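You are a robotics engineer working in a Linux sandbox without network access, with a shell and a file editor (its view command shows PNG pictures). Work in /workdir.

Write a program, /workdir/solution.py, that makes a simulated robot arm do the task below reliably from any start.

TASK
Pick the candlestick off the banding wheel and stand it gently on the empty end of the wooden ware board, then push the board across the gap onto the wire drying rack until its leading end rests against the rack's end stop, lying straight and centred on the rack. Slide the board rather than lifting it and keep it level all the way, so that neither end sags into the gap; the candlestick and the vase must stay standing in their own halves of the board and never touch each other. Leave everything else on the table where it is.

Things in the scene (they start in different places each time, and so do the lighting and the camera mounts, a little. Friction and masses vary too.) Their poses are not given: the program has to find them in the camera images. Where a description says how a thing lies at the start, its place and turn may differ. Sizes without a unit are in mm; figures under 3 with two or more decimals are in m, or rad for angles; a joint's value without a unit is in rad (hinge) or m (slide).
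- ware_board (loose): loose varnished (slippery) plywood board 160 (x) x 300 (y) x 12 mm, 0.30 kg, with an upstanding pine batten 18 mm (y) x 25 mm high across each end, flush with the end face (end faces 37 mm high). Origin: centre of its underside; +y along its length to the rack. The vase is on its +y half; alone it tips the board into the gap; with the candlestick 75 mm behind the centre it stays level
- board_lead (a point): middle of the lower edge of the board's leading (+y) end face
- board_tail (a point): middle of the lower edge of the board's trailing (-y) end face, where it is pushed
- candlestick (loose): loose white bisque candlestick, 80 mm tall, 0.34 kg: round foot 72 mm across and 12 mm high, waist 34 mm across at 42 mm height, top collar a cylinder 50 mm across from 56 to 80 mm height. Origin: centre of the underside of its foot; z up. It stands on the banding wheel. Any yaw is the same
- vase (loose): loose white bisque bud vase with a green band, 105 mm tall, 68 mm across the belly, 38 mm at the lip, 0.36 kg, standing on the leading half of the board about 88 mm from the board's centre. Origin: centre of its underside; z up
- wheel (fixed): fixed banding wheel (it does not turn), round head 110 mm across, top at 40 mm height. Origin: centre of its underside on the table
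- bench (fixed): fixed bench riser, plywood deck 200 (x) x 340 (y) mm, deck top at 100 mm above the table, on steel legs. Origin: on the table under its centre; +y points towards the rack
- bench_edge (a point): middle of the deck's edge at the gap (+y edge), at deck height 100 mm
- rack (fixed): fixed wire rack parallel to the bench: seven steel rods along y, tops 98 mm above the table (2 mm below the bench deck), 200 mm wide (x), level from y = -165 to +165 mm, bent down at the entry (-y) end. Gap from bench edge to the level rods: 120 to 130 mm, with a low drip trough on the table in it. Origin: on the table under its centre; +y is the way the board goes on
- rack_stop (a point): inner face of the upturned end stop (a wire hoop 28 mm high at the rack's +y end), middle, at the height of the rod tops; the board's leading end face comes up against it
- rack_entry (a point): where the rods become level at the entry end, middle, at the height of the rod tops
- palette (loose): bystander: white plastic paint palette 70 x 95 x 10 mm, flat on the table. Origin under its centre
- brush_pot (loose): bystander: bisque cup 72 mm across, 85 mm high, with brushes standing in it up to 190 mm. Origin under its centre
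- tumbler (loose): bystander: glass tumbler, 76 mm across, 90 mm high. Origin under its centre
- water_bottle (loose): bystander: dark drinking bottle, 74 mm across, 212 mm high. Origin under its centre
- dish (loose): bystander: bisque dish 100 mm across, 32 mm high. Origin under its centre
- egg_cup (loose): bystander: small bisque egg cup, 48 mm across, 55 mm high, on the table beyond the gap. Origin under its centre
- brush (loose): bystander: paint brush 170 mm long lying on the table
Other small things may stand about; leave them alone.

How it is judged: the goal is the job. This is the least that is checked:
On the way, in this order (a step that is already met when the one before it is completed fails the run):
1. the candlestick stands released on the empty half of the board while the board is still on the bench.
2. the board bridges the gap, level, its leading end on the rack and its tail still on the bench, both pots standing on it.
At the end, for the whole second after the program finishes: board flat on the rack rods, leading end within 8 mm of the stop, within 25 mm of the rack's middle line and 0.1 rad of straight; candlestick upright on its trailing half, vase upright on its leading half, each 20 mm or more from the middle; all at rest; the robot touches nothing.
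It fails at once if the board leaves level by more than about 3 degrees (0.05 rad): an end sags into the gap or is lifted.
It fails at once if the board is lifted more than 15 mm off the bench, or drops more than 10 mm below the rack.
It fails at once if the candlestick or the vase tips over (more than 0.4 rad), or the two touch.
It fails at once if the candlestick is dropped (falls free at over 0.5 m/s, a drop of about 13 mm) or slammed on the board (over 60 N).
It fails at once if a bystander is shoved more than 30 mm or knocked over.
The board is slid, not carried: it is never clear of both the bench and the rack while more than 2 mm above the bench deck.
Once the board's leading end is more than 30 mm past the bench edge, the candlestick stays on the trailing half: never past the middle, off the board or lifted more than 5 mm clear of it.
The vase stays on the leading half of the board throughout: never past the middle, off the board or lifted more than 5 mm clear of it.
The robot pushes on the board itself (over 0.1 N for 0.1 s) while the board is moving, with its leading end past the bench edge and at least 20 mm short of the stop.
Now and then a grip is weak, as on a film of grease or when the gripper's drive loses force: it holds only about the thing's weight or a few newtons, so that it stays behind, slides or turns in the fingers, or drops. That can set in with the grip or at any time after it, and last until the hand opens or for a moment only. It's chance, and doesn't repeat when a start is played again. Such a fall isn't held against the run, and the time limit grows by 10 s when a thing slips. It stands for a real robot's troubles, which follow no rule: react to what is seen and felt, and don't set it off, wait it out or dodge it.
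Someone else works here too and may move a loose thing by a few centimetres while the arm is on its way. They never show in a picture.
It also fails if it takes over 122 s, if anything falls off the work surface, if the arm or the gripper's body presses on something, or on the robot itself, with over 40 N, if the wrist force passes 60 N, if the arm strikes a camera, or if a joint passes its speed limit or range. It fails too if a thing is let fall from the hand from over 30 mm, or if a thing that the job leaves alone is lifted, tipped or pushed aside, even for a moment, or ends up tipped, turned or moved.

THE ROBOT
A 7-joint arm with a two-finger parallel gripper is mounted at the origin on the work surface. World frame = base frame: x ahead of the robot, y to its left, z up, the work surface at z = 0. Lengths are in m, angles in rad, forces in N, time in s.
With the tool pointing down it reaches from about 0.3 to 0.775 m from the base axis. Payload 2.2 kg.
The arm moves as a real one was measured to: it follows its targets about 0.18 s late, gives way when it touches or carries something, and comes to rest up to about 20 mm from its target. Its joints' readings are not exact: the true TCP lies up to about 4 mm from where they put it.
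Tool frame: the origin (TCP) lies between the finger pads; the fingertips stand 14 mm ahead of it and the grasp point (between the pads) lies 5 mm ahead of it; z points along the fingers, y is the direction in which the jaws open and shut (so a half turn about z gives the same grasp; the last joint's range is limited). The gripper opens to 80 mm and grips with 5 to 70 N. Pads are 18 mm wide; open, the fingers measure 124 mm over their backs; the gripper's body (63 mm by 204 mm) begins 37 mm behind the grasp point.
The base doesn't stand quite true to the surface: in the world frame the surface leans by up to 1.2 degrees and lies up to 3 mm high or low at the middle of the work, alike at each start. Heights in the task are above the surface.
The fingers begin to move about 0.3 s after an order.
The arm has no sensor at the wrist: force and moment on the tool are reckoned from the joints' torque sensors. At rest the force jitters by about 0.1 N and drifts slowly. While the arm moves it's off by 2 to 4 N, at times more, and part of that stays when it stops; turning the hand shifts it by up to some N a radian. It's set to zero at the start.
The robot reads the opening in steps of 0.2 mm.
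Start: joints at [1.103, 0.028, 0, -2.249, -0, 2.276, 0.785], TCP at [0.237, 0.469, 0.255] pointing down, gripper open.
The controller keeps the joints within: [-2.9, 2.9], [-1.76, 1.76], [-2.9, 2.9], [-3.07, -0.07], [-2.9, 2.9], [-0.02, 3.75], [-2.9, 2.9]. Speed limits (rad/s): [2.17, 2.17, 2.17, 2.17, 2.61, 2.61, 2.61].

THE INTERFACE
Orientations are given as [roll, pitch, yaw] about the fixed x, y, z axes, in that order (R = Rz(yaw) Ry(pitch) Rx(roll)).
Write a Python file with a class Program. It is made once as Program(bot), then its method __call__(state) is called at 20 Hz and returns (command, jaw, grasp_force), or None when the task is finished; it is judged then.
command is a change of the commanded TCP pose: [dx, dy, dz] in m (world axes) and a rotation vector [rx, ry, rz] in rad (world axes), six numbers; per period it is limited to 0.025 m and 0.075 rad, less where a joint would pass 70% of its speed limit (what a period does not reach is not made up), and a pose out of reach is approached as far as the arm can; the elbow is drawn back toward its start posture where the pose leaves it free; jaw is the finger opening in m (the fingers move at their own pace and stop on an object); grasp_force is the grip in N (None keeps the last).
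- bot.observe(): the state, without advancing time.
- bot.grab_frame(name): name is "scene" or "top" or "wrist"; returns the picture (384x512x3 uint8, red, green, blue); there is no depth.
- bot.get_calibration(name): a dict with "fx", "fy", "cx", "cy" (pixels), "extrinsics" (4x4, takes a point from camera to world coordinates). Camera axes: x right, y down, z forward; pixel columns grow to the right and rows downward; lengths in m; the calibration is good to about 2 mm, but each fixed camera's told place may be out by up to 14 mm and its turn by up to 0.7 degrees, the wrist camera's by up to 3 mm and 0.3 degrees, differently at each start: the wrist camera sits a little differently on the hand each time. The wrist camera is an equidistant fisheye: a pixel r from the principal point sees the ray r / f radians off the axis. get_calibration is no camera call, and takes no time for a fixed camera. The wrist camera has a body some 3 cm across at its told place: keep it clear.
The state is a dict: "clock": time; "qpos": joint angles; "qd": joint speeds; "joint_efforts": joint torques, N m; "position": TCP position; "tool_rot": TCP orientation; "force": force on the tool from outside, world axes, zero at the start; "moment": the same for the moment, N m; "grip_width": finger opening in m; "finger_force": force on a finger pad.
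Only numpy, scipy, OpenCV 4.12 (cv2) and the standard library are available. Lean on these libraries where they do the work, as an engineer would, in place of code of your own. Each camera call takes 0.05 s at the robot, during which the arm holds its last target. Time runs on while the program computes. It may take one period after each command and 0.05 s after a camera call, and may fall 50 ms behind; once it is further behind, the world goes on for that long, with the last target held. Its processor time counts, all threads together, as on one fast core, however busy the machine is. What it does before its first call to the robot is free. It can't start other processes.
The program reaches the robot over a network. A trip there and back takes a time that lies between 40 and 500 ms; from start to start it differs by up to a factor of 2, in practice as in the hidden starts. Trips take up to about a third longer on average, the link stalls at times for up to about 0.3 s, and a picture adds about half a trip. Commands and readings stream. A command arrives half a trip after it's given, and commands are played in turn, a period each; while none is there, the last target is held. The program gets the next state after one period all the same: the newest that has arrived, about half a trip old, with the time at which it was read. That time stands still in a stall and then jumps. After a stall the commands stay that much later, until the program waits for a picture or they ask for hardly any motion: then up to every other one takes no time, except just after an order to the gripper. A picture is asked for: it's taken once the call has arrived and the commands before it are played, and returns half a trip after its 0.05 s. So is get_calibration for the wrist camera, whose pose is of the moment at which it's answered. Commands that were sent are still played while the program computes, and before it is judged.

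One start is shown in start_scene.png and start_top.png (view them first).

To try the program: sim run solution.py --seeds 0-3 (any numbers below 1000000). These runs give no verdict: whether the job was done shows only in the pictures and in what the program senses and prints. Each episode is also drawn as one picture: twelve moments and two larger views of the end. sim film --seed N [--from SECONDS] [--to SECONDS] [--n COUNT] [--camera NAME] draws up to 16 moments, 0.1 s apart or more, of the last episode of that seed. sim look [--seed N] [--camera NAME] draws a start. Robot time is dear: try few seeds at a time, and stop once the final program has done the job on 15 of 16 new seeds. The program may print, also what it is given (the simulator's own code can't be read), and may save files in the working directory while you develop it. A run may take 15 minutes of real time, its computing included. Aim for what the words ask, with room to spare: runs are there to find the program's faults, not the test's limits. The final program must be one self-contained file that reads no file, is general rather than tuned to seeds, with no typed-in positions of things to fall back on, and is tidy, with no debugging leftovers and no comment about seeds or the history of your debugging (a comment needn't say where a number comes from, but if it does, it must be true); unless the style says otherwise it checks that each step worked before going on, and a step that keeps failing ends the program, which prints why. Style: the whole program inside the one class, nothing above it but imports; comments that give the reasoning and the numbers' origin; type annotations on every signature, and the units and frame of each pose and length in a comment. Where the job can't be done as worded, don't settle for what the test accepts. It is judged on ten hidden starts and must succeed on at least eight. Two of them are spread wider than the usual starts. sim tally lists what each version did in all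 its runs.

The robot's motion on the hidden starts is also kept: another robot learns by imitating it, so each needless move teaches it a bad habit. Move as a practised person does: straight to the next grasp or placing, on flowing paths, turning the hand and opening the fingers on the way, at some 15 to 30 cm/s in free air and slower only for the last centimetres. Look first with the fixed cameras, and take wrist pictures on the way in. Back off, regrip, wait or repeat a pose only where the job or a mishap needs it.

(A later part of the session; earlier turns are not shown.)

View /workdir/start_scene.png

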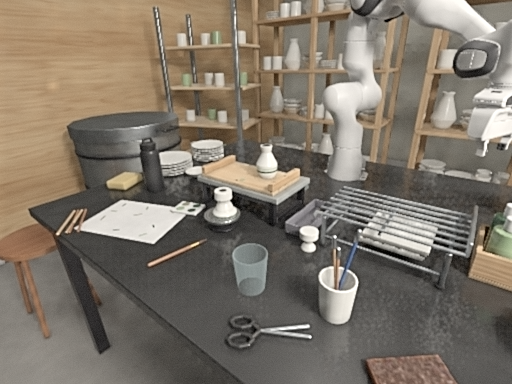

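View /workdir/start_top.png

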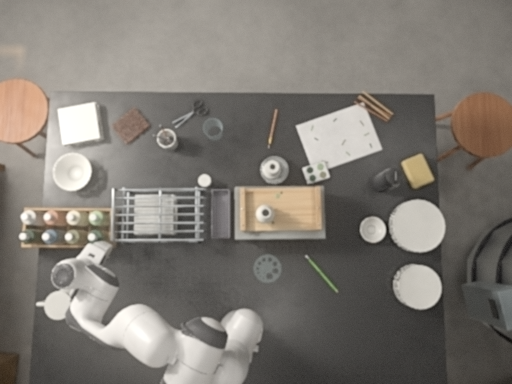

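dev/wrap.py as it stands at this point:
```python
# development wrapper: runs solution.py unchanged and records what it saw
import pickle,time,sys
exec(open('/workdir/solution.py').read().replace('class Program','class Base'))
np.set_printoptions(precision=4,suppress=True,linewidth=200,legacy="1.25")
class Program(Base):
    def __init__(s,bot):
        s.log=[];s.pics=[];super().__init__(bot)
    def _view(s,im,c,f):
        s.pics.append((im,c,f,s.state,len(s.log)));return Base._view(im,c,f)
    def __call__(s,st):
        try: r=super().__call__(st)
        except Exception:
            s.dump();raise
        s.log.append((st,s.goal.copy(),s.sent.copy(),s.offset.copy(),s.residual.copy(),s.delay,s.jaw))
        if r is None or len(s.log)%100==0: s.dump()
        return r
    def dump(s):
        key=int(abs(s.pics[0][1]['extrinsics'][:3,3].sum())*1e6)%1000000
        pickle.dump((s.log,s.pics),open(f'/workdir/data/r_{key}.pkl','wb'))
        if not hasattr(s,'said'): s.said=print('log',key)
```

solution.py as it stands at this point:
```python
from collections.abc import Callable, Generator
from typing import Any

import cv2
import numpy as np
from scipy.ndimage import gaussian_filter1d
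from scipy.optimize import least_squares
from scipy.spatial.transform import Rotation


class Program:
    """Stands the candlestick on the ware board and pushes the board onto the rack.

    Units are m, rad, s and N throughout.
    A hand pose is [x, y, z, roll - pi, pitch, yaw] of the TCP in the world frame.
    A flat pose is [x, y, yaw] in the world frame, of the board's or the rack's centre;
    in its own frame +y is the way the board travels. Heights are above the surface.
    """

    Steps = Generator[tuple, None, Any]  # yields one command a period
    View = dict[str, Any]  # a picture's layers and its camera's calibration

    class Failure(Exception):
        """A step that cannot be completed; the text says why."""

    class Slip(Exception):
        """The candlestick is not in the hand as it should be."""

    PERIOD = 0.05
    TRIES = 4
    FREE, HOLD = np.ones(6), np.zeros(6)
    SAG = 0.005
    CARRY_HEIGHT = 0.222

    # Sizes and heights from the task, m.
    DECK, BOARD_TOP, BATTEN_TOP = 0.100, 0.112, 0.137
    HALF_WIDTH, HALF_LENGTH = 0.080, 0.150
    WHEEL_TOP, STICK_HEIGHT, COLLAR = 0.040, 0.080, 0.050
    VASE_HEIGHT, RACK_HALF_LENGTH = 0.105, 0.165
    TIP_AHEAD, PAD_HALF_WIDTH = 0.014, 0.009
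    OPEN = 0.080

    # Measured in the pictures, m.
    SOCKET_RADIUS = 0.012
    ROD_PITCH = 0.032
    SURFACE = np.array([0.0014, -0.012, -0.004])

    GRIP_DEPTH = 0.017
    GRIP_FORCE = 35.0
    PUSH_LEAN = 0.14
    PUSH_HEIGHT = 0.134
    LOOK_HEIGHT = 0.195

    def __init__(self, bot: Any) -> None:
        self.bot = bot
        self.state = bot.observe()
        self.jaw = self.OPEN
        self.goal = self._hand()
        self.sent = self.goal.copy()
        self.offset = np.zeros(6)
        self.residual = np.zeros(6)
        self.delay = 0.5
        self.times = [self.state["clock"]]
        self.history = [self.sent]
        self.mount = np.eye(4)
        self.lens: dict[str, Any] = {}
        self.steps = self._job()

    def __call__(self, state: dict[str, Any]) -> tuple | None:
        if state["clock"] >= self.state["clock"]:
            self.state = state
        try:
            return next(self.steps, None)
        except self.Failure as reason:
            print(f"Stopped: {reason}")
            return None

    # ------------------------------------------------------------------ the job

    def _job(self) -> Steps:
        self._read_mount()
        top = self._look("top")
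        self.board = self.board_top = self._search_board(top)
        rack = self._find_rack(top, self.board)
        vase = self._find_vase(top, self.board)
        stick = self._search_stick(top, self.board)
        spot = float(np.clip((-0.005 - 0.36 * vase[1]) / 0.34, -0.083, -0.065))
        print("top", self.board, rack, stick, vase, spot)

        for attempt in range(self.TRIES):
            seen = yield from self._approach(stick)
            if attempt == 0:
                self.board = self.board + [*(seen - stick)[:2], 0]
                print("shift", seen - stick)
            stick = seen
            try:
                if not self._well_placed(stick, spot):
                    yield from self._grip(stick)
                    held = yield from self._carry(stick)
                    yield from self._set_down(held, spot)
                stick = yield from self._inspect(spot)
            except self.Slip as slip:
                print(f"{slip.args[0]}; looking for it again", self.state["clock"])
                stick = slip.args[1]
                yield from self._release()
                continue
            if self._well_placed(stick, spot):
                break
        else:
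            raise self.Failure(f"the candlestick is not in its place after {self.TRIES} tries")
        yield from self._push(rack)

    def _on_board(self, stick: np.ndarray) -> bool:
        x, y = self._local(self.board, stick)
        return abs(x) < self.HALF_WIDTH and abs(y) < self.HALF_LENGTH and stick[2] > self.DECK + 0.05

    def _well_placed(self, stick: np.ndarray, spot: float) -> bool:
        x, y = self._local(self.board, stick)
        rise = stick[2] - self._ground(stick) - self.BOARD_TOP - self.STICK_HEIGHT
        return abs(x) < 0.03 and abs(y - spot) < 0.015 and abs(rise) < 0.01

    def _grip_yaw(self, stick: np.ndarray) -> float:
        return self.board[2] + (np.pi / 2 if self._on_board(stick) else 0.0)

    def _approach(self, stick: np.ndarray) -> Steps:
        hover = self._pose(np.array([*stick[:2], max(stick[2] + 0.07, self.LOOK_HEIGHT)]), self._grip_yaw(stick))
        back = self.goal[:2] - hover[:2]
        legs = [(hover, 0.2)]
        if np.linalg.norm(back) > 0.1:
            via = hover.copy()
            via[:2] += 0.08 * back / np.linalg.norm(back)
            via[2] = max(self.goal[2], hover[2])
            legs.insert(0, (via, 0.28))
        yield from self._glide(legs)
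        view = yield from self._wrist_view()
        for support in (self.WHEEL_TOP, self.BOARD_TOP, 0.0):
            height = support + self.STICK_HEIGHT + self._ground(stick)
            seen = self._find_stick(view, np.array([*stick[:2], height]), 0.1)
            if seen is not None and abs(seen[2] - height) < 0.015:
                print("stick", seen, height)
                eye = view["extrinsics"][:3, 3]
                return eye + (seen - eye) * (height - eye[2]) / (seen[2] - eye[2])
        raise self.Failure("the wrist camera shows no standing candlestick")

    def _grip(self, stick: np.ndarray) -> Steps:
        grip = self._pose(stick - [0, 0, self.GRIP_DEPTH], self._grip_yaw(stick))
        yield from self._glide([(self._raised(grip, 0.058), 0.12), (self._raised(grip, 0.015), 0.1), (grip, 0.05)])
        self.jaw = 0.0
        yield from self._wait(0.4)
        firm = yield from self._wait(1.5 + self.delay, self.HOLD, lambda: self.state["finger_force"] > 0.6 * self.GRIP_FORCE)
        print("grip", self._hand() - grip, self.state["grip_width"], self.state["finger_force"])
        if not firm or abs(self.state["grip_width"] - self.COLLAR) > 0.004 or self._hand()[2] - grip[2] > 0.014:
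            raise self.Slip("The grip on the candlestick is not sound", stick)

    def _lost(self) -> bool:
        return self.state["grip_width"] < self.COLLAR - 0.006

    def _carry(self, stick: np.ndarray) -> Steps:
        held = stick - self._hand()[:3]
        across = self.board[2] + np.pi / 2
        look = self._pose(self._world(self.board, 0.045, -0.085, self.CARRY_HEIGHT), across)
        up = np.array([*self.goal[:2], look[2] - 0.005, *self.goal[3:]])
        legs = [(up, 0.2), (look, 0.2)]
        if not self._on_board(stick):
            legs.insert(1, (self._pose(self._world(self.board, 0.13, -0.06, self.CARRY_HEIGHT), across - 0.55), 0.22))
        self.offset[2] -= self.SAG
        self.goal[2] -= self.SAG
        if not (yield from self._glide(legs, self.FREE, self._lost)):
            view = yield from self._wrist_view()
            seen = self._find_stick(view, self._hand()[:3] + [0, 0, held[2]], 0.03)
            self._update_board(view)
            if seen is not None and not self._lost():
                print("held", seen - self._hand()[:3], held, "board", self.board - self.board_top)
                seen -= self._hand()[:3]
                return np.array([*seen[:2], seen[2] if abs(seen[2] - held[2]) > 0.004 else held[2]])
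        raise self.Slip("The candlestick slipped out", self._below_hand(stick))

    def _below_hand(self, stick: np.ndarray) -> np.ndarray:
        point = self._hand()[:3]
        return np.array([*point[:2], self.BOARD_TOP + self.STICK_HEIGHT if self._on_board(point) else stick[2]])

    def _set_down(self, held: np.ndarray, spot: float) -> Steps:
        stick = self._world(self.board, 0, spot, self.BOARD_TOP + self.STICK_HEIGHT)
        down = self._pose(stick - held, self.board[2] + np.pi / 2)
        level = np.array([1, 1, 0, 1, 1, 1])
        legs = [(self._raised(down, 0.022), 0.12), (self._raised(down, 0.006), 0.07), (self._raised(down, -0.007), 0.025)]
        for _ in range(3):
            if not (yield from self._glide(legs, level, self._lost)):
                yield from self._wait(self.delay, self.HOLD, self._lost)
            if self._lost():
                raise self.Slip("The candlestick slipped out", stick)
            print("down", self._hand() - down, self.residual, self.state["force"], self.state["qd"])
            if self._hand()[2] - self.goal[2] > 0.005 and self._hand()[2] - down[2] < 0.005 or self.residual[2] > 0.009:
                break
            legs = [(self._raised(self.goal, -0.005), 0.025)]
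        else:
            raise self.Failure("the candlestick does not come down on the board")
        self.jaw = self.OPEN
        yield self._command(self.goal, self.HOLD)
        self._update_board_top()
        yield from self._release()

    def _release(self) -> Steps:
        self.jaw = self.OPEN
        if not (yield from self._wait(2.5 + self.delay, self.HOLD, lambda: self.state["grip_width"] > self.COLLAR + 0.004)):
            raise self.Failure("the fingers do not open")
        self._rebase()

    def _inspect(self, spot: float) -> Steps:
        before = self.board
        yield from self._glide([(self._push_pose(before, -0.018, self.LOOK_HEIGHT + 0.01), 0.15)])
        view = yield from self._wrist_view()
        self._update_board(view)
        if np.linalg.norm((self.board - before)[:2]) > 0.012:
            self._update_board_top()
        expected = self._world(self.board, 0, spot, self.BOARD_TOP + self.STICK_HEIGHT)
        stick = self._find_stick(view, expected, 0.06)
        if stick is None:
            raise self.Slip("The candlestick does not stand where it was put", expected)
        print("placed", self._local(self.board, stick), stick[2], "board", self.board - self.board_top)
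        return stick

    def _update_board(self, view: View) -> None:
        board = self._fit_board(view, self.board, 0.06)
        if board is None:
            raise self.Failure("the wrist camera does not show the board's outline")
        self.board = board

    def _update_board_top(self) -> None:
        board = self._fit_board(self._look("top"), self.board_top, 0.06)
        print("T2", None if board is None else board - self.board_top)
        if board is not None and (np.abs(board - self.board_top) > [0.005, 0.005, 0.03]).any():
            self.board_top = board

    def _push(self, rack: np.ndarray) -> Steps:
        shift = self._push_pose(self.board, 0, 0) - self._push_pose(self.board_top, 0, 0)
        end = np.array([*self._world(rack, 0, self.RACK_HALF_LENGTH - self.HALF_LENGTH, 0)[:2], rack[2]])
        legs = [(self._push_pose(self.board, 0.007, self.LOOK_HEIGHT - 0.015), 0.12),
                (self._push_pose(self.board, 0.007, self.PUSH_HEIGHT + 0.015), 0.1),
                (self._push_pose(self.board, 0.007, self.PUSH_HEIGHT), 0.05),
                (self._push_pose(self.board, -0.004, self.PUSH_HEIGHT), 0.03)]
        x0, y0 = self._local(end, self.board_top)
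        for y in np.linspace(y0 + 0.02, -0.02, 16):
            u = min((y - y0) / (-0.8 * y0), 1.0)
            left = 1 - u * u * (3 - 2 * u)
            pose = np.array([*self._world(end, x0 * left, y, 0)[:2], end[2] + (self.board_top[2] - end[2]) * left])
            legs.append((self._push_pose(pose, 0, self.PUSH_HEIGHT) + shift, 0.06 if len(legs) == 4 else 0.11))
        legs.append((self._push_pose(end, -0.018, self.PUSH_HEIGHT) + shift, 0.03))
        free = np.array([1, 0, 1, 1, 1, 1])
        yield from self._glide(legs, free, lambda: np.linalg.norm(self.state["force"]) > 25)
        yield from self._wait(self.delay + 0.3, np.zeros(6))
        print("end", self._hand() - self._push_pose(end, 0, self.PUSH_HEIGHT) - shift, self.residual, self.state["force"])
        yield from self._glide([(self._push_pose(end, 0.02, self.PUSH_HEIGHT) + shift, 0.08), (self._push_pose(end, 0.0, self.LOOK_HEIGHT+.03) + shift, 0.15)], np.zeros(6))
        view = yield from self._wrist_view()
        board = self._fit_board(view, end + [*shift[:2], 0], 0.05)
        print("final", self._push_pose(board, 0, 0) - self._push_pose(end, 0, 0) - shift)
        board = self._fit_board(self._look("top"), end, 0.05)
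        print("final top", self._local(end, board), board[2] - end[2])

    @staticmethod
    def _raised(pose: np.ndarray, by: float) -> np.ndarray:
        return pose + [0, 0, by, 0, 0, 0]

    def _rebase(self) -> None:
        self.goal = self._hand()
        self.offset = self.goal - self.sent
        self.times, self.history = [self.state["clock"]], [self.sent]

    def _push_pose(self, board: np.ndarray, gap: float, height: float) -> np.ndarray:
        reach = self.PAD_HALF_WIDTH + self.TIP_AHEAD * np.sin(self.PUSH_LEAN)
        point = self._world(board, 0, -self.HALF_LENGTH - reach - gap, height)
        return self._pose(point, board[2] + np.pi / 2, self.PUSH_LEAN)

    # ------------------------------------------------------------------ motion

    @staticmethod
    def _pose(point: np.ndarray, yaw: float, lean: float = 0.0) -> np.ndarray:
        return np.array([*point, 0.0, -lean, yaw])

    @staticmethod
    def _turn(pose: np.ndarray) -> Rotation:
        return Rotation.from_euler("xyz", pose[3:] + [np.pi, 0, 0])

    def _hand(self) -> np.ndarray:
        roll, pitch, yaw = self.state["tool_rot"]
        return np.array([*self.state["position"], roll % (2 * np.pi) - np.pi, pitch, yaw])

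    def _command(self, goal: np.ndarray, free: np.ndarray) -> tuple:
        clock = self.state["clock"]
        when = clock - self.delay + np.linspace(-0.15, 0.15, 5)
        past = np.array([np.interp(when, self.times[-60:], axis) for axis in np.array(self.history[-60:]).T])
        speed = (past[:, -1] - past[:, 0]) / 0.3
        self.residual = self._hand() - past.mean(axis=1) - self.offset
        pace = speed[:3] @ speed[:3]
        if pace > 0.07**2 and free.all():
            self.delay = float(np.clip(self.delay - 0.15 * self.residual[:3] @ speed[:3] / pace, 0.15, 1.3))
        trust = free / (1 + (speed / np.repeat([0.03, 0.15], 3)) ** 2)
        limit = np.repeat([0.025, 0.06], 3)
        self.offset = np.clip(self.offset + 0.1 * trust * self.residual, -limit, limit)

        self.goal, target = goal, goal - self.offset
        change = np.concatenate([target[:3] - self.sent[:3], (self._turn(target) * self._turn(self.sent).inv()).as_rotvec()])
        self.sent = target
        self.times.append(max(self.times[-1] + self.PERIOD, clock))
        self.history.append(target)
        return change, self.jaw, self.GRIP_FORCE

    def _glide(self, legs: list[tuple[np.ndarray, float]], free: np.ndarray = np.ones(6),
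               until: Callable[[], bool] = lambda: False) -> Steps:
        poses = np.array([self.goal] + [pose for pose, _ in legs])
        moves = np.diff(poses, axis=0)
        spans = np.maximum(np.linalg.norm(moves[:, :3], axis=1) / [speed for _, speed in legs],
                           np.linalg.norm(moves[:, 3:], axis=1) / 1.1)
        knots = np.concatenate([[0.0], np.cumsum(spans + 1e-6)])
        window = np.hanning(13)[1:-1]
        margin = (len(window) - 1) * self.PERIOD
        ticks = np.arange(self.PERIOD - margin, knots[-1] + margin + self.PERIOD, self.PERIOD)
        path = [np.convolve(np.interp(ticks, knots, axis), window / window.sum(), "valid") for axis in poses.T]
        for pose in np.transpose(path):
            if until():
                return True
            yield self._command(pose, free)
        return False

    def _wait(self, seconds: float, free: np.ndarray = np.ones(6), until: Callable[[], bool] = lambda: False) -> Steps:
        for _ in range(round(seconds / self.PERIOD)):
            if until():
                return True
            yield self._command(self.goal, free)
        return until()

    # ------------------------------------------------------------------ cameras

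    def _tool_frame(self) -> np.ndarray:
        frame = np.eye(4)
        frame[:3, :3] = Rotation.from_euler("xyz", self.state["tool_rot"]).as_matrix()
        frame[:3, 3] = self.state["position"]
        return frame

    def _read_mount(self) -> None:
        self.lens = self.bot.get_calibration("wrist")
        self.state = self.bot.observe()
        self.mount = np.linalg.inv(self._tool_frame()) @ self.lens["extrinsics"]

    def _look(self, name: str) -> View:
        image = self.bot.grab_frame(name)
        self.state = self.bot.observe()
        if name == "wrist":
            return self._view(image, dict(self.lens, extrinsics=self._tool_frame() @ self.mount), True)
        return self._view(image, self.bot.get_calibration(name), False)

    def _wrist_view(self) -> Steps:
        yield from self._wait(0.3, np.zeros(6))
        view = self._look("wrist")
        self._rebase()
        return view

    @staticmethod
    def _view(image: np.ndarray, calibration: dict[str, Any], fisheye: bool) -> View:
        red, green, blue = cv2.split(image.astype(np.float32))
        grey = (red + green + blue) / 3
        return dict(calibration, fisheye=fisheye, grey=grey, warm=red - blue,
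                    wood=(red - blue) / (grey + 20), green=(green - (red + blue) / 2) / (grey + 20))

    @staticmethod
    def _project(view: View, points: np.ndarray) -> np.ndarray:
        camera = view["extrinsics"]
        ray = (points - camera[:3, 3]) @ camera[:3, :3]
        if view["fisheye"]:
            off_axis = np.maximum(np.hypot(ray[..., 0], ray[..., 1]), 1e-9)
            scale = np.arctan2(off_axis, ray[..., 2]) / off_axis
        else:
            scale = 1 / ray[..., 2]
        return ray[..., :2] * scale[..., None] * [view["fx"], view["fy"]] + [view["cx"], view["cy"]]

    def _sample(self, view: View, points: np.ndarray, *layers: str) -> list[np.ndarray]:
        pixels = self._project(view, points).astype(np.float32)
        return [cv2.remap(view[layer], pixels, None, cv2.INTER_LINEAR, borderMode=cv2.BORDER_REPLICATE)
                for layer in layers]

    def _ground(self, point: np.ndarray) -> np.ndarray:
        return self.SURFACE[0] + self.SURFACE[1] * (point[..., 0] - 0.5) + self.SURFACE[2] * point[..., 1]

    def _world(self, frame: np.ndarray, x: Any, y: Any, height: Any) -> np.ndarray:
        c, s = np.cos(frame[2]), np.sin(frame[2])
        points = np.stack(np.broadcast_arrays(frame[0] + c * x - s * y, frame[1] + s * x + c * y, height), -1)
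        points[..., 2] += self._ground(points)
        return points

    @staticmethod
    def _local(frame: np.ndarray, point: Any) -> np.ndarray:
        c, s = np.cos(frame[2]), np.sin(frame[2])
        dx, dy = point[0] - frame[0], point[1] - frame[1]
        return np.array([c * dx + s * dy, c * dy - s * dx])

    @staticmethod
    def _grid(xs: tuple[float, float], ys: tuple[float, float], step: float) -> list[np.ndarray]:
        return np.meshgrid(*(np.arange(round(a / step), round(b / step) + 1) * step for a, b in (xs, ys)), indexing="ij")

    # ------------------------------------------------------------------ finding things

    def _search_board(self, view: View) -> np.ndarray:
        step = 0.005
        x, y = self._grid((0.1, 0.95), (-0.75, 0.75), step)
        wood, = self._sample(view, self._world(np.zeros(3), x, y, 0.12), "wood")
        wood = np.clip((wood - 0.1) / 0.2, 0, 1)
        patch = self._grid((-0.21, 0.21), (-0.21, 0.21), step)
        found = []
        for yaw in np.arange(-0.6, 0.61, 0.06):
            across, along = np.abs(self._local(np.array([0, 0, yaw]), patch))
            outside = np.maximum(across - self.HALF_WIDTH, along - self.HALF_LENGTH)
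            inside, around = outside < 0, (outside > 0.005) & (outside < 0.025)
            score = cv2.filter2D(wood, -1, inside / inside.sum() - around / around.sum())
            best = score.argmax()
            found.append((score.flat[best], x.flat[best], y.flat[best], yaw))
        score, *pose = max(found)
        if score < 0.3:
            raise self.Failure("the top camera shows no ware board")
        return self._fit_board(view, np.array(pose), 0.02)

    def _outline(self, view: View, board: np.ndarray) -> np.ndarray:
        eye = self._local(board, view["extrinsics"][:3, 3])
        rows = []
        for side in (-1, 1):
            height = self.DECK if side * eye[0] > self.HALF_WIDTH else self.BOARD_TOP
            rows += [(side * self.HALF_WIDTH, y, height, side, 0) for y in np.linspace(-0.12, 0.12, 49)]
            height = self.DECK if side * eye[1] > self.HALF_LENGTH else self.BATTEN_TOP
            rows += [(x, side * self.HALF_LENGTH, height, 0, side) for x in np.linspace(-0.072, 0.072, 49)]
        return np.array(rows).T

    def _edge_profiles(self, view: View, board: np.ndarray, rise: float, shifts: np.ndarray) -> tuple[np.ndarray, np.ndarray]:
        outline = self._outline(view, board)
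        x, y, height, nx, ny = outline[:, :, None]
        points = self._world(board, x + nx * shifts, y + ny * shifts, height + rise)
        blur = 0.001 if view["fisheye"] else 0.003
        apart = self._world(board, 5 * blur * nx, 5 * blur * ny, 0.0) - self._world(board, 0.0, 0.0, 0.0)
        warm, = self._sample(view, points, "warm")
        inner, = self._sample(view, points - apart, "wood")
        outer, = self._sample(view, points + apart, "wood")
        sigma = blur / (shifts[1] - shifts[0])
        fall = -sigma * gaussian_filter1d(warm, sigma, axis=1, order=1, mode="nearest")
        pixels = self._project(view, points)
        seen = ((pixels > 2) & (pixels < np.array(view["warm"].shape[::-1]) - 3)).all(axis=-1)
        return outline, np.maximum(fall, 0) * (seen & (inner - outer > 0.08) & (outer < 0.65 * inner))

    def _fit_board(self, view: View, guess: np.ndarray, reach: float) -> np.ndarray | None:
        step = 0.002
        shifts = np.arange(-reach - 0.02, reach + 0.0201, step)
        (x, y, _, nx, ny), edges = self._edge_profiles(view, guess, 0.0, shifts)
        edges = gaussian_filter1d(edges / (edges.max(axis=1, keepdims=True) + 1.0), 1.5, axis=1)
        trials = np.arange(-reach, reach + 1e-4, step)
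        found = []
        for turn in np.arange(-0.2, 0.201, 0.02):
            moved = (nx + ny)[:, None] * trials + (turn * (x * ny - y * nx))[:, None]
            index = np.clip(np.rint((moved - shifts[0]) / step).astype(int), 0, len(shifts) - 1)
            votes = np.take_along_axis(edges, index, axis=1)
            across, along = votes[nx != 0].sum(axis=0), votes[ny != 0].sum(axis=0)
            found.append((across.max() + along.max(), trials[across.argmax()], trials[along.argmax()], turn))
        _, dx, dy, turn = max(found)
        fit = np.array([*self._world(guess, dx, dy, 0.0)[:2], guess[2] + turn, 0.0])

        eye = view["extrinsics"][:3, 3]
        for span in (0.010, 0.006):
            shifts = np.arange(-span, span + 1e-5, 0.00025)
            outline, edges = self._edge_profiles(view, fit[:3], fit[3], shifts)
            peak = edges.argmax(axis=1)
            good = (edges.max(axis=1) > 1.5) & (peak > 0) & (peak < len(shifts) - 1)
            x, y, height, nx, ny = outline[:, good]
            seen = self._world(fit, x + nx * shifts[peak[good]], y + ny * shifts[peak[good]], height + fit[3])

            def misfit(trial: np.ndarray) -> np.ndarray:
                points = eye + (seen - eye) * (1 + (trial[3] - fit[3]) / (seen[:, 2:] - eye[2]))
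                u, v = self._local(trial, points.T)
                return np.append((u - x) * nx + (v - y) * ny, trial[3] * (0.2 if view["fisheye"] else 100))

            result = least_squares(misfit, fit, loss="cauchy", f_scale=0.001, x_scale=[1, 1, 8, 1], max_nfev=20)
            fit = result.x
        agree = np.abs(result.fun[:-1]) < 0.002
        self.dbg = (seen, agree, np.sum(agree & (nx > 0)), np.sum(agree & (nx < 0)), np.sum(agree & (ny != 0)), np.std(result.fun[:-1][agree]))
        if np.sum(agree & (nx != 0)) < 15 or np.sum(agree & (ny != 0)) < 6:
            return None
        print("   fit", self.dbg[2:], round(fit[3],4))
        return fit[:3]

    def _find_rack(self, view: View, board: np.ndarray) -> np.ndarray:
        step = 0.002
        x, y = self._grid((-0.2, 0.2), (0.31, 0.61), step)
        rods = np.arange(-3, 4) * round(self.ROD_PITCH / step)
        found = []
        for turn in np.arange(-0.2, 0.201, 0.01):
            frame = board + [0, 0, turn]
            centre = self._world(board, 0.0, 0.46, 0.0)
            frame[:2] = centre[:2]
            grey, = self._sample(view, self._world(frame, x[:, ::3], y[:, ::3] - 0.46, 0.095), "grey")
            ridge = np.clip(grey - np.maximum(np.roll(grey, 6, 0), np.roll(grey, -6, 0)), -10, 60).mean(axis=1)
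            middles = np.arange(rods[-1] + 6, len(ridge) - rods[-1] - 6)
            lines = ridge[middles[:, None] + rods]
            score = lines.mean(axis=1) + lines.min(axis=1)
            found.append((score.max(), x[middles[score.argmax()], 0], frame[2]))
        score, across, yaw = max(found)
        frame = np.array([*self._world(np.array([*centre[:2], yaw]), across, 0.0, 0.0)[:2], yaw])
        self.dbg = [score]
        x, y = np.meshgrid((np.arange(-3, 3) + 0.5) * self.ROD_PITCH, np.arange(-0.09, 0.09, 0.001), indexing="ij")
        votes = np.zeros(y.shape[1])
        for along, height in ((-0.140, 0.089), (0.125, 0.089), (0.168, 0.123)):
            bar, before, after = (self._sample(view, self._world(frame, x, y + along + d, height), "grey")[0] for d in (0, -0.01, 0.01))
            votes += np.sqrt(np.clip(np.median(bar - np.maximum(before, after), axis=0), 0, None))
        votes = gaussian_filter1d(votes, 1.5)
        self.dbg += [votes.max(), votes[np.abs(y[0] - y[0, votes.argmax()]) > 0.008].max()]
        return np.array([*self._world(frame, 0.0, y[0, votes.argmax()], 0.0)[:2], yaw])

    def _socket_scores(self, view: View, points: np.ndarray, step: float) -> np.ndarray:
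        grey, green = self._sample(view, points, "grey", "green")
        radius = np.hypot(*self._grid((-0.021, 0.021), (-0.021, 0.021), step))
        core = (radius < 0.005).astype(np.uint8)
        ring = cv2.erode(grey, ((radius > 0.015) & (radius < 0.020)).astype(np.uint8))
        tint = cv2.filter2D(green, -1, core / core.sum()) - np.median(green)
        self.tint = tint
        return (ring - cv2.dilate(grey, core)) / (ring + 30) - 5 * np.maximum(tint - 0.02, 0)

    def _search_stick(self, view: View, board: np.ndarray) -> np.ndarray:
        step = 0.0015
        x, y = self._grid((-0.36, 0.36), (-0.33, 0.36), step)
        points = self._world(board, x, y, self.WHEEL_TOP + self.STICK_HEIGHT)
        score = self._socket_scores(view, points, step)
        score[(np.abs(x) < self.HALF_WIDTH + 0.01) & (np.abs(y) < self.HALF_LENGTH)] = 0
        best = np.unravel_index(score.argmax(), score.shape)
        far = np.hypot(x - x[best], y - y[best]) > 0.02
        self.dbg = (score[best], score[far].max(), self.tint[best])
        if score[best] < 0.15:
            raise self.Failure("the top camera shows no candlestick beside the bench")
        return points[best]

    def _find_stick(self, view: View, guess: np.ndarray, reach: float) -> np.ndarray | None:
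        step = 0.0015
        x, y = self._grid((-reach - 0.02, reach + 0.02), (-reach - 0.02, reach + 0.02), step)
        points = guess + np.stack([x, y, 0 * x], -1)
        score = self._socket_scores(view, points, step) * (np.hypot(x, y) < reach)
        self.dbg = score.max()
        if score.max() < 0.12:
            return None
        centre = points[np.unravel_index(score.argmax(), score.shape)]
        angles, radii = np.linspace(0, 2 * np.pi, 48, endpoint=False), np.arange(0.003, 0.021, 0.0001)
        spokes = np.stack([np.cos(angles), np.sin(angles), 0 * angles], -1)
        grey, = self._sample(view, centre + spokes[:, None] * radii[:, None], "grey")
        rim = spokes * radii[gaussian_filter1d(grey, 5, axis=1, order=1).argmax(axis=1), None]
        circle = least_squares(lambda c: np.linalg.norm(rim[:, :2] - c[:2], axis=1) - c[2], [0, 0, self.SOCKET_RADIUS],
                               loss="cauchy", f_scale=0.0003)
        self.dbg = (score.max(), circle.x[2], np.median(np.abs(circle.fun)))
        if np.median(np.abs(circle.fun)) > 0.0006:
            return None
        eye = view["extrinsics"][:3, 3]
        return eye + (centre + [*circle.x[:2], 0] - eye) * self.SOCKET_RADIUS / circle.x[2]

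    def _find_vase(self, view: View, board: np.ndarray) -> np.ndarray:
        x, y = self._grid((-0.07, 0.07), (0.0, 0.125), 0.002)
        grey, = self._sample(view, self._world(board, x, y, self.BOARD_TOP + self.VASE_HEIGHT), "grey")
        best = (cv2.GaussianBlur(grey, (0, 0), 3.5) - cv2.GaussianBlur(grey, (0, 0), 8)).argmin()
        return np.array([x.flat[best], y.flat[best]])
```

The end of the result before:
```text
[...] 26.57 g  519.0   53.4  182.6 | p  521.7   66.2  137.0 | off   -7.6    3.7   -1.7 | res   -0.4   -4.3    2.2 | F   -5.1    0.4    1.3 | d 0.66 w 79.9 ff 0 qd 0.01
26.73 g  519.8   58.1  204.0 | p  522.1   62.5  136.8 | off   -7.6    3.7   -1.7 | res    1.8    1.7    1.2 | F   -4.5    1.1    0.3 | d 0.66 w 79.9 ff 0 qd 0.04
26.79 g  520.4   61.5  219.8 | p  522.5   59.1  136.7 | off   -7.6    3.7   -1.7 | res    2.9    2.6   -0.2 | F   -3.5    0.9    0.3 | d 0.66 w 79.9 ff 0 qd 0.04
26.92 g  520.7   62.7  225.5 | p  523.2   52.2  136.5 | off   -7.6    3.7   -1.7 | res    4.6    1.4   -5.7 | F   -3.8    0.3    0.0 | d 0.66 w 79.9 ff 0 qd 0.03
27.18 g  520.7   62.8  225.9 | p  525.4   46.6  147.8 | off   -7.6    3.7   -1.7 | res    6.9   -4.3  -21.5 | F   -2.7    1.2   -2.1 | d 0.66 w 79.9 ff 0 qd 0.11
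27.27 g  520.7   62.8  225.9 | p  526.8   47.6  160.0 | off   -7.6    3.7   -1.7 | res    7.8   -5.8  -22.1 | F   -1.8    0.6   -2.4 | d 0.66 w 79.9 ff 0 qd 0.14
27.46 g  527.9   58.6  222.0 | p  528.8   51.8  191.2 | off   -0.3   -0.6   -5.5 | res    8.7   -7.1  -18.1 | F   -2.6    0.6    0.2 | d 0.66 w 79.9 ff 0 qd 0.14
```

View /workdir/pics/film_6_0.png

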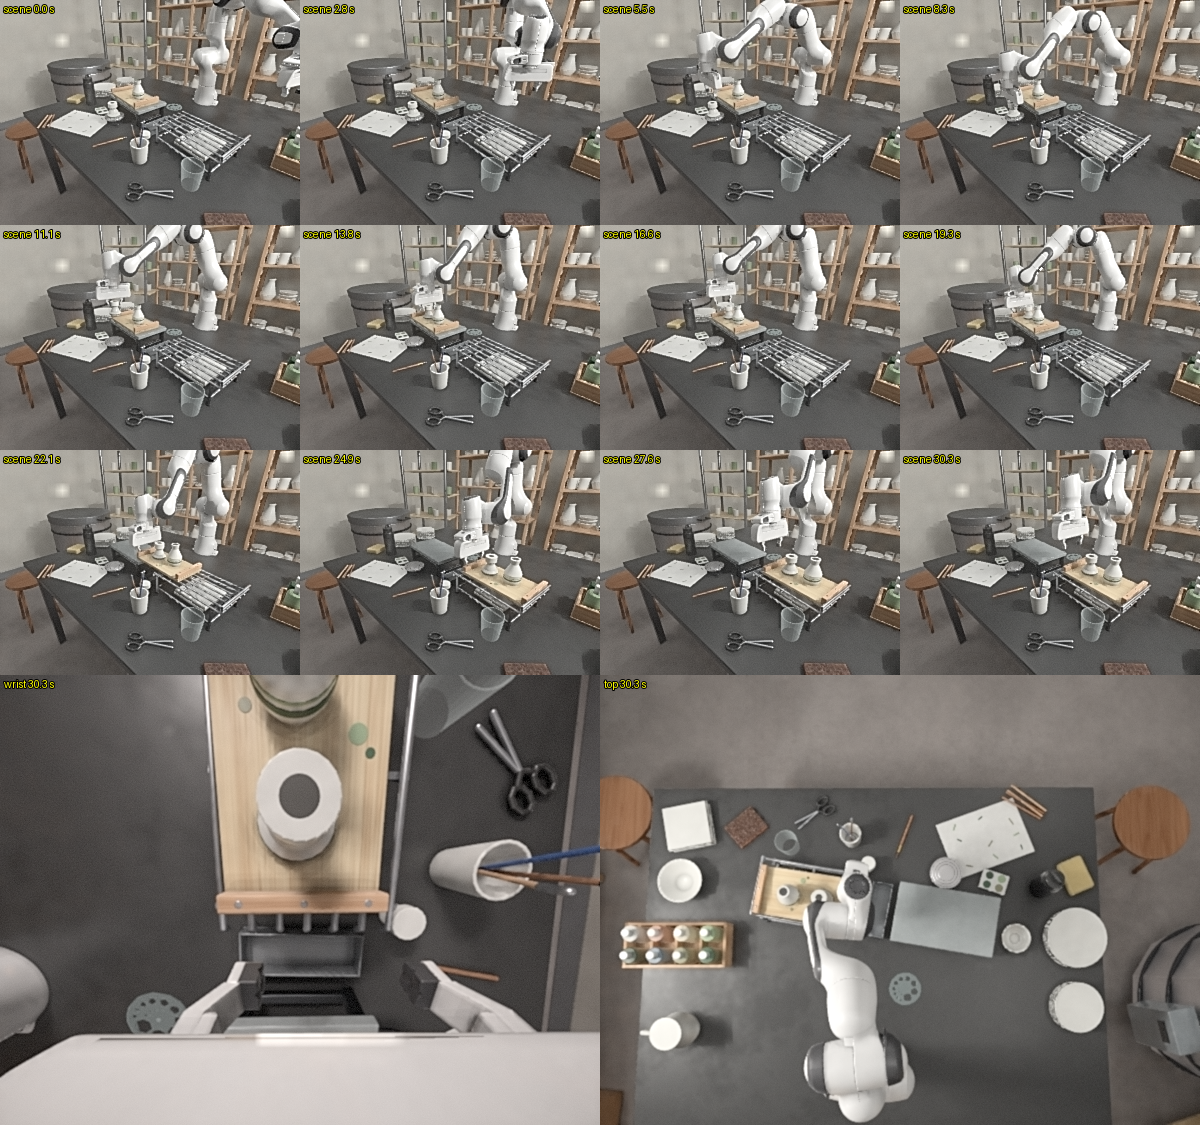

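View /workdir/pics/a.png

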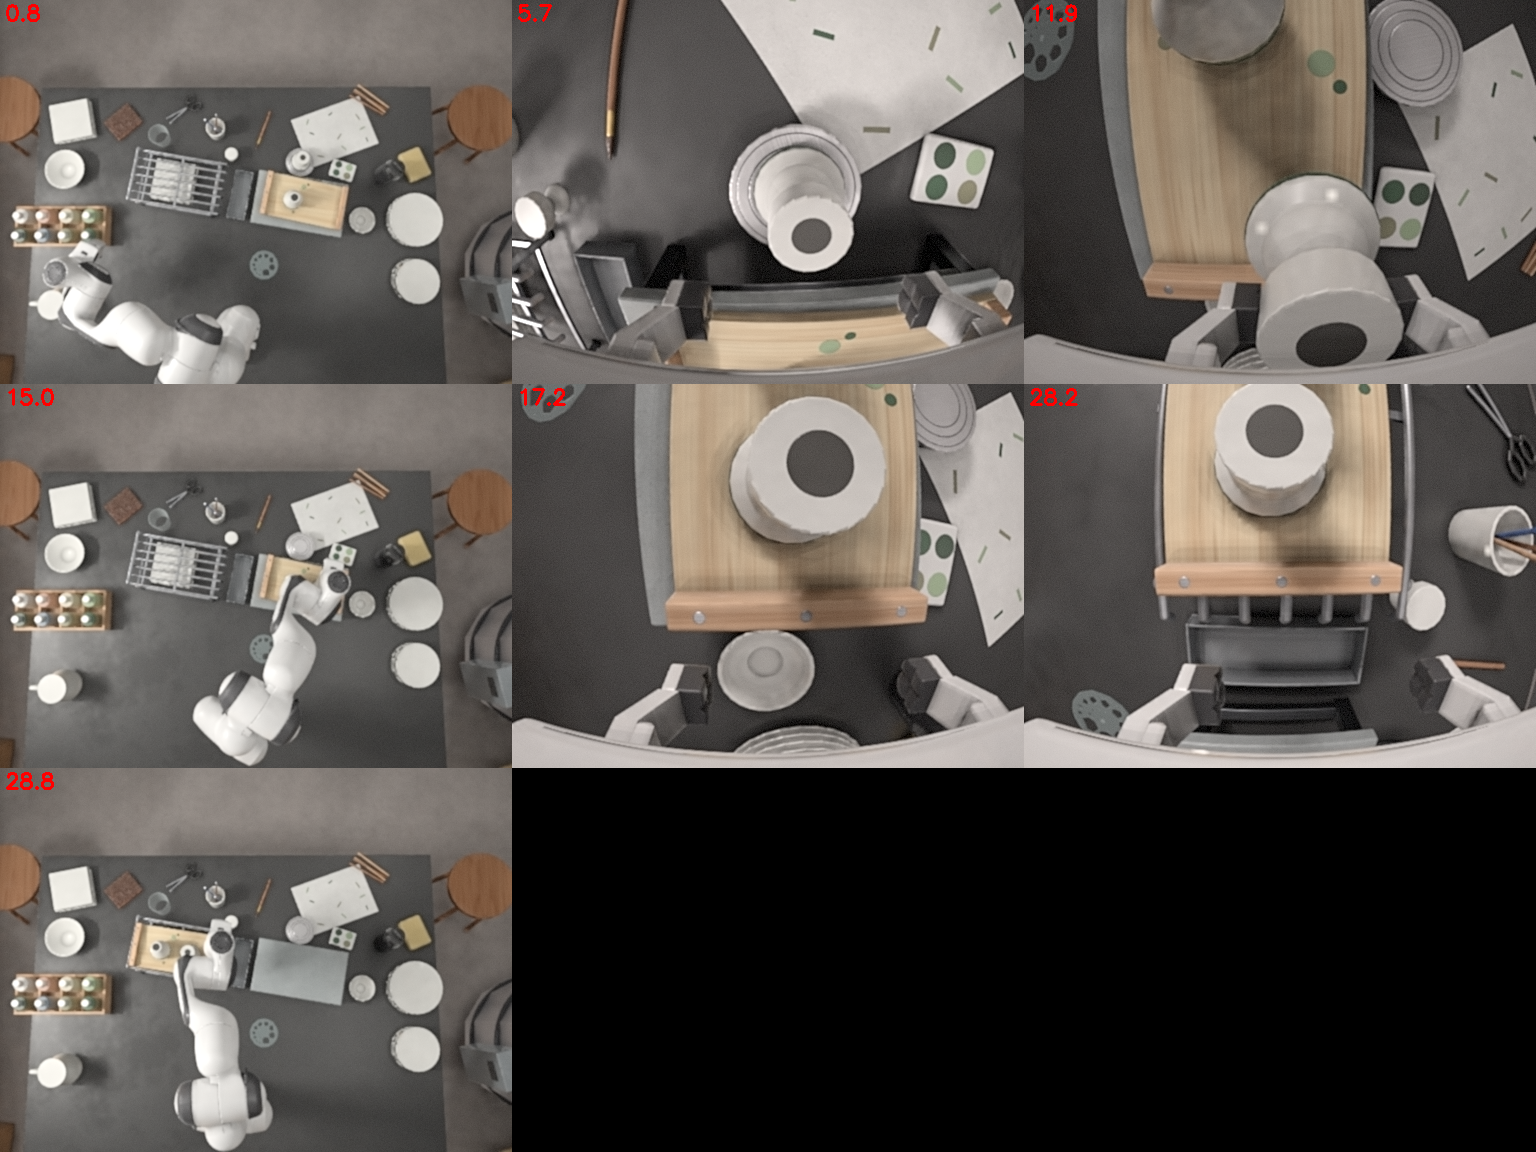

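```bash
cd /workdir; python3 - <<'E'
s=open('solution.py').read()
a=s.index('    def _push(self');b=s.index('    @staticmethod\n    def _raised')
s=s[:a]+'''    def _push(self, rack: np.ndarray) -> Steps:
        end = np.array([*self._world(rack, 0, self.RACK_HALF_LENGTH - self.HALF_LENGTH, 0)[:2], rack[2]])
        for _ in range(self.TRIES):
            yield from self._stroke(end)
            hand = self._hand()
            frame = np.array([*hand[:2], hand[5] - np.pi / 2])
            reached = np.array([*self._world(frame, 0, self.HALF_LENGTH + 0.011, 0)[:2], frame[2]])
            print("end", hand, self.residual, self.state["force"])
            self.board_top, self.board = self.board_top + reached - self.board, reached
            back = self._push_pose(reached, 0.015, hand[2] - self._ground(hand), self.LEAN)
            up = self._push_pose(reached, 0.005, self.LOOK_HEIGHT + 0.02, self.START_LEAN)
            yield from self._glide([(back, 0.1), (self._raised(back, 0.025), 0.15), (up, 0.15)], self.HOLD)
            view = yield from self._wrist_view()
            self._update_board(view)
            stick = self._find_stick(view, self._world(self.board, 0, -0.075, self.BOARD_TOP + self.STICK_HEIGHT), 0.05)
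            if stick is None:
                raise self.Failure("the candlestick no longer stands on the trailing half")
            seen = self._fit_board(self._look("top"), self.board_top, 0.05)
            if seen is not None:
                self.board_top = seen
            across, along = self._local(end, self.board_top)
            print("final", across, along, self.board_top[2] - end[2], self._local(self.board, stick), self.board - reached)
            if along > -0.006:
                if abs(across) > 0.025 or abs(self.board_top[2] - end[2]) > 0.1:
                    raise self.Failure("the board is at the stop but not straight and centred")
                return
        raise self.Failure(f"the board is short of the stop after {self.TRIES} pushes")

    def _stroke(self, end: np.ndarray) -> Steps:
        behind = self._push_pose(self.board, 0.007, self.START_HEIGHT, self.START_LEAN)
        touch = self._push_pose(self.board, -0.005, self.START_HEIGHT, self.START_LEAN)
        legs = [(self._raised(behind, 0.045), 0.12), (self._raised(behind, 0.015), 0.1), (behind, 0.05), (touch, 0.03)]
        shift = touch - self._push_pose(self.board_top, -0.005, self.START_HEIGHT, self.START_LEAN)
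        x0, y0 = self._local(end, self.board_top)
        for y in [*np.arange(y0 + 0.02, -0.03, 0.02), -0.015, self.OVERTRAVEL]:
            if y < y0 + 0.01:
                continue
            left = 1 - self._ease((y - y0) / max(-0.8 * y0, 0.1))
            pose = np.array([*self._world(end, x0 * left, y, 0)[:2], end[2] + (self.board_top[2] - end[2]) * left])
            away = self._ease((y - y0) / 0.12)
            height = self.START_HEIGHT + (self.PUSH_HEIGHT - self.START_HEIGHT) * away
            lean = self.START_LEAN + (self.LEAN - self.START_LEAN) * away
            speed = 0.04 if y > 0 else 0.06 if y < y0 + 0.03 else 0.12
            legs.append((self._push_pose(pose, 0, height, lean) + shift, speed))
        ahead = np.array([-np.sin(end[2]), np.cos(end[2]), 0])
        resting = self.state["force"] @ ahead

        def trouble() -> bool:
            hand = self._hand()
            riding = (hand - touch)[:3] @ ahead > 0.005 and hand[2] - self._ground(hand) > self.BATTEN_TOP + self.TIP_AHEAD - 0.004 and self.goal[2] < touch[2] + 0.005
            return riding or resting - self.state["force"] @ ahead > 18

        yield from self._glide(legs, np.array([1, 0, 1, 1, 1, 1]), trouble)
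        yield from self._wait(self.delay - 0.2, self.HOLD)

    @staticmethod
    def _ease(part: float) -> float:
        part = min(part, 1.0)
        return part * part * (3 - 2 * part)

'''+s[b:]
a=s.index('    def _push_pose');b=s.index('    # ------------------------------------------------------------------ motion')
s=s[:a]+'''    def _push_pose(self, board: np.ndarray, gap: float, height: float, lean: float) -> np.ndarray:
        reach = self.PAD_HALF_WIDTH + self.TIP_AHEAD * np.sin(lean)
        point = self._world(board, 0, -self.HALF_LENGTH - reach - gap, height)
        return self._pose(point, board[2] + np.pi / 2, lean)

'''+s[b:]
s=s.replace("    PUSH_LEAN = 0.14\n    PUSH_HEIGHT = 0.134\n","    START_LEAN, START_HEIGHT = 0.14, 0.134\n    LEAN, PUSH_HEIGHT = 0.25, 0.129\n    OVERTRAVEL = 0.03\n")
s=s.replace("-0.018, self.LOOK_HEIGHT + 0.01)","-0.018, self.LOOK_HEIGHT + 0.01, self.START_LEAN)")
s=s.replace('''            if seen is not None and not self._lost():
                print("held", seen - self._hand()[:3], held, "board", self.board - self.board_top)
''','''            if not self._lost():
                if seen is None:
                    print("held unseen")
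                    return held
                print("held", seen - self._hand()[:3], held, "board", self.board - self.board_top)
''')
s=s.replace('''        view = self._look("wrist")
        self._rebase()
        return view''','''        image = self.bot.grab_frame("wrist")
        self.state = self.bot.observe()
        yield from self._wait(1.0, self.HOLD, lambda: np.abs(self.state["qd"]).max() < 0.08)
        self._rebase()
        return self._view(image, dict(self.lens, extrinsics=self._tool_frame() @ self.mount), True)''')
s=s.replace('''    def _look(self, name: str) -> View:
        image = self.bot.grab_frame(name)
        self.state = self.bot.observe()
        if name == "wrist":
            return self._view(image, dict(self.lens, extrinsics=self._tool_frame() @ self.mount), True)
        return self._view(image, self.bot.get_calibration(name), False)''','''    def _top_view(self) -> View:
        image = self.bot.grab_frame("top")
        self.state = self.bot.observe()
        return self._view(image, self.bot.get_calibration("top"), False)''').replace('self._look("top")','self._top_view()')
s=s.replace('''        print("   fit", self.dbg[2:], round(fit[3],4))\n''','''        print("   fit", self.dbg[2:5], round(fit[3],4), end="")\n''')
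open('solution.py','w').write(s)
E
sim run dev/wrap.py --seeds 2-7
```

```text
seed 2: ran (26.89 s, 0.15 s of it while the program computed)
  peaks (forces smoothed over 0.04 s; joint_speed as a share of its limit): {'wrist_N': 10.58, 'joint_speed': 0.51}
  printed:
       fit (49, 49, 98) 0.0top [ 0.454  -0.172  -0.1299] [ 0.5254  0.2824 -0.1499] [ 0.6324 -0.1151  0.1203] [0.008 0.044] -0.065
    stick [ 0.6107 -0.1207  0.1157] 0.12027171169833237
    shift [-0.0187 -0.0052  0.    ]
    log 83117
    grip [ 0.0016 -0.0007  0.0029  0.0024  0.003   0.0135] 0.049032 34.97882004983694
       fit (25, 38, 17) -0.0023held [-0.0012 -0.0031  0.0134] [-0.0016  0.0007  0.0141] board [-0.0151 -0.0133 -0.038 ]
    down [-0.0043  0.0032  0.0014 -0.0077  0.0018  0.0116] [-0.0039  0.0029  0.0083 -0.0072  0.0017  0.0107] [ 1.4786 -1.0449  0.3077] [ 0.0006 -0.0015  0.0009 -0.0018 -0.0001 -0.0012 -0.0021]
       fit (36, 8, 52) 0.0T2 [0.0012 0.0003 0.005 ]
       fit (25, 24, 49) -0.0029placed [-0.0028 -0.0626] 0.19102582882235103 board [-0.0144 -0.0123 -0.0295]
    end [ 0.4856  0.1314  0.1325 -0.0053 -0.2499  1.3921] [-0.0021 -0.0209  0.0016 -0.0043  0.0014  0.0011] [ -3.5334 -11.4965   4.0824]
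       fit (24, 24, 49) -0.0045   fit (48, 29, 49) 0.0final -0.006852850828083701 -0.0012889167120808248 0.014325421831767382 [-0.0048 -0.0623] [-0.0056 -0.0039  0.0002]
seed 3: ran (34.3 s, 0.12 s of it while the program computed)
  peaks (forces smoothed over 0.04 s; joint_speed as a share of its limit): {'wrist_N': 11.19, 'joint_speed': 0.53}
  printed:
       fit (49, 49, 98) 0.0top [ 0.5132 -0.3011  0.0853] [0.496  0.1588 0.0253] [ 0.6865 -0.1447  0.1197] [-0.004  0.068] -0.083
    stick [ 0.6831 -0.1339  0.1172] 0.1197409261899806
    shift [-0.0021  0.0111  0.    ]
    log 78033
    grip [ 0.0022 -0.0008  0.0027  0.0009  0.003   0.0062] 0.049259 34.99101791373732
    The candlestick slipped out; looking for it again 8.6833
    stick [ 0.6839 -0.1368  0.1175] 0.11965503143883502
    grip [ 0.0026 -0.0013  0.0006 -0.0023  0.0015 -0.001 ] 0.049032 34.98095192655455
       fit (24, 37, 20) -0.0006held [-0.0004 -0.0025  0.0168] [-0.0026  0.0013  0.0164] board [-0.0015  0.0066 -0.0409]
    down [-0.0026  0.0021  0.0014  0.0023  0.0058  0.003 ] [-0.0024  0.0019  0.0083  0.0019  0.0057  0.0028] [-0.7821 -0.2077 -1.7396] [ 0.0049 -0.0003 -0.0097  0.0003  0.0124  0.0031 -0.0052]
       fit (42, 15, 49) 0.0T2 [0.0009 0.0011 0.0024]
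       fit (27, 25, 49) -0.0021placed [-0.0017 -0.0815] 0.1923412674512785 board [-0.0007  0.0074 -0.028 ]
    end [ 0.4946  0.0221  0.1306 -0.0104 -0.2366  1.5717] [ 0.0005 -0.0237  0.0004 -0.0091  0.0116  0.0031] [ -1.1032 -11.796   -1.3164]
       fit (24, 23, 49) -0.0034   fit (49, 25, 50) 0.0final -0.008219644476033197 -0.0016769676397855968 0.016703847944270593 [-0.0033 -0.081 ] [-0.0048 -0.0035  0.0013]
seed 4: ran (27.78 s, 0.13 s of it while the program computed)
  peaks (forces smoothed over 0.04 s; joint_speed as a share of its limit): {'wrist_N': 8.63, 'joint_speed': 0.54}
  printed:
       fit (49, 49, 98) 0.0top [ 0.4018 -0.2524 -0.1775] [ 0.4773  0.1902 -0.1675] [ 0.6059 -0.1427  0.1207] [0.    0.068] -0.083
    stick [ 0.6169 -0.1465  0.114 ] 0.120699912019512
    shift [ 0.0138 -0.0033  0.    ]
    log 25700
    grip [-0.0003 -0.0003  0.0032  0.0028  0.0033  0.0157] 0.049259 35.08101575736912
       fit (25, 39, 18) -0.004held [-0.0011 -0.0026  0.0098] [0.0003 0.0003 0.0138] board [ 0.0111 -0.0104 -0.0236]
    down [-0.0024  0.0038  0.0016 -0.0045  0.0017  0.001 ] [-0.0023  0.0035  0.0085 -0.0044  0.0017  0.0011] [2.0712 2.0772 1.3979] [-0.0004  0.0016 -0.0006 -0.0012  0.0004 -0.0002  0.0007]
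       fit (40, 11, 49) -0.0T2 [ 0.0003 -0.0001 -0.0004]
       fit (26, 24, 49) -0.005placed [-0.0025 -0.08  ] 0.1903543180606913 board [ 0.0117 -0.0094 -0.0122]
    end [ 0.461   0.0441  0.134  -0.0097 -0.2394  1.3912] [-0.0049 -0.019   0.0026 -0.0082  0.0085 -0.0004] [ 1.1287 -8.8137  0.3769]
       fit (24, 23, 49) -0.0063   fit (49, 27, 49) 0.0final -0.003506877688985155 -0.002495856842356912 0.014863408994852806 [-0.0041 -0.0796] [-0.0029 -0.002   0.0024]
seed 5: ran (28.07 s, 0.14 s of it while the program computed)
  peaks (forces smoothed over 0.04 s; joint_speed as a share of its limit): {'wrist_N': 10.66, 'joint_speed': 0.48}
  printed:
       fit (49, 49, 98) 0.0top [ 0.5026 -0.1606 -0.0454] [ 0.5379  0.2815 -0.0954] [ 0.6941 -0.1437  0.1196] [-0.006  0.078] -0.083
    stick [ 0.6976 -0.1457  0.1141] 0.11964579590690828
    shift [ 0.0061 -0.0013 -0.    ]
    log 50204
    grip [-0.0006 -0.0002  0.0045  0.0027  0.0039  0.018 ] 0.049259 34.96146734285958
       fit (23, 37, 20) -0.0032held [-0.0005 -0.0017  0.0101] [0.0006 0.0002 0.0125] board [ 0.0041 -0.0046 -0.0303]
    down [-0.0039  0.0015  0.0014 -0.0013  0.0071  0.0016] [-0.0037  0.0014  0.0083 -0.0013  0.0069  0.0016] [-1.054  -1.8667  0.8197] [ 0.0154 -0.0007 -0.0155 -0.0003  0.0049  0.0006 -0.004 ]
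       fit (38, 11, 49) 0.0T2 [0.0007 0.0007 0.0025]
       fit (27, 25, 49) -0.0041placed [-0.0022 -0.0822] 0.18926556062794897 board [ 0.0044 -0.0037 -0.0205]
    end [ 0.5223  0.1392  0.1336 -0.0074 -0.2496  1.4582] [-0.0038 -0.0185  0.0031 -0.0065  0.0009  0.0027] [ -5.703  -13.0388   4.4622]
       fit (24, 23, 49) -0.0053   fit (47, 27, 49) 0.0final -0.00482386313886475 0.0013354002674959894 0.010544583560294571 [-0.0041 -0.0816] [-0.0024 -0.0006  0.0035]
seed 6: ran (27.43 s, 0.15 s of it while the program computed)
  peaks (forces smoothed over 0.04 s; joint_speed as a share of its limit): {'wrist_N': 10.47, 'joint_speed': 0.5}
  printed:
       fit (49, 49, 98) 0.0top [ 0.4483 -0.264  -0.0033] [ 0.4854  0.1848 -0.0333] [ 0.6508 -0.2631  0.1206] [-0.032  0.084] -0.083
    stick [ 0.649  -0.26    0.1194] 0.12064328569234506
    shift [-0.0012  0.0032  0.    ]
    log 57892
    grip [ 0.0021 -0.0008  0.0042  0.0022  0.0031  0.0085] 0.049032 34.93792166817002
       fit (24, 36, 19) 0.0011held [-0.0002 -0.0016  0.0147] [-0.0021  0.0008  0.0128] board [ 0.0016  0.0031 -0.0426]
    down [-0.0036  0.0035  0.0016 -0.0029  0.0061  0.0011] [-0.0034  0.0033  0.0085 -0.0028  0.0057  0.001 ] [-1.6154 -0.6055 -0.8241] [-0.0023  0.0015 -0.0043 -0.0001  0.001   0.004  -0.0023]
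       fit (41, 8, 49) 0.0T2 [0.0012 0.0026 0.0024]
       fit (26, 25, 49) -0.0005placed [-0.0028 -0.0816] 0.19447949516411248 board [ 0.0017  0.0033 -0.0325]
    end [ 0.4758  0.0472  0.131  -0.0033 -0.2407  1.5009] [-0.0018 -0.0208  0.0004 -0.0028  0.0081 -0.0037] [-5.9624 -9.4801  1.3235]
       fit (24, 23, 49) -0.0024   fit (49, 26, 51) 0.0final -0.01263714888649255 0.0015266678806249937 0.0024552461114135185 [-0.0043 -0.0812] [-0.0051 -0.0035 -0.0019]
seed 7: ran (26.92 s, 0.12 s of it while the program computed)
  peaks (forces smoothed over 0.04 s; joint_speed as a share of its limit): {'wrist_N': 9.55, 'joint_speed': 0.49}
  printed:
       fit (49, 49, 98) 0.0top [ 0.4673 -0.2375 -0.0874] [ 0.5139  0.2252 -0.0974] [ 0.6407 -0.218   0.1206] [0.01  0.066] -0.083
    stick [ 0.6343 -0.2183  0.1181] 0.12058382865223059
    shift [-0.0049 -0.0001  0.    ]
    log 4456
    grip [ 0.0017 -0.0013  0.0031  0.0031  0.0028  0.0188] 0.049259 34.96091095300358
       fit (25, 38, 18) -0.0012held [-0.0022 -0.0024  0.014 ] [-0.0017  0.0013  0.0139] board [-0.0064 -0.0048 -0.0411]
    down [-0.0049  0.0036  0.0016 -0.0048  0.0064  0.0005] [-0.0046  0.0034  0.0085 -0.0048  0.0061  0.0004] [1.4673 1.9625 0.2283] [-0.0018  0.0003 -0.0011 -0.0006 -0.0002 -0.0017  0.0003]
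       fit (41, 11, 49) 0.0T2 [0.0009 0.0011 0.0035]
       fit (26, 24, 49) -0.0025placed [-0.0044 -0.0825] 0.19224072360890151 board [-0.006  -0.0032 -0.0289]
    end [ 0.4843  0.0828  0.1335 -0.0087 -0.239   1.4443] [-0.0059 -0.0211  0.0025 -0.0069  0.0087 -0.0004] [-1.8204 -8.6301  1.2674]
       fit (24, 23, 49) -0.004   fit (49, 27, 49) 0.0final -0.01545022222091185 -0.0007947554840394248 0.013936482201558256 [-0.006  -0.0819] [-0.004  -0.0031 -0.0002]
seed 2 drawn, picture: /workdir/pics/film_12_2.png
seed 3 drawn, picture: /workdir/pics/film_12_3.png
seed 4 drawn, picture: /workdir/pics/film_12_4.png
seed 5 drawn, picture: /workdir/pics/film_12_5.png
seed 6 drawn, picture: /workdir/pics/film_12_6.png
seed 7 drawn, picture: /workdir/pics/film_12_7.png
6 run
```

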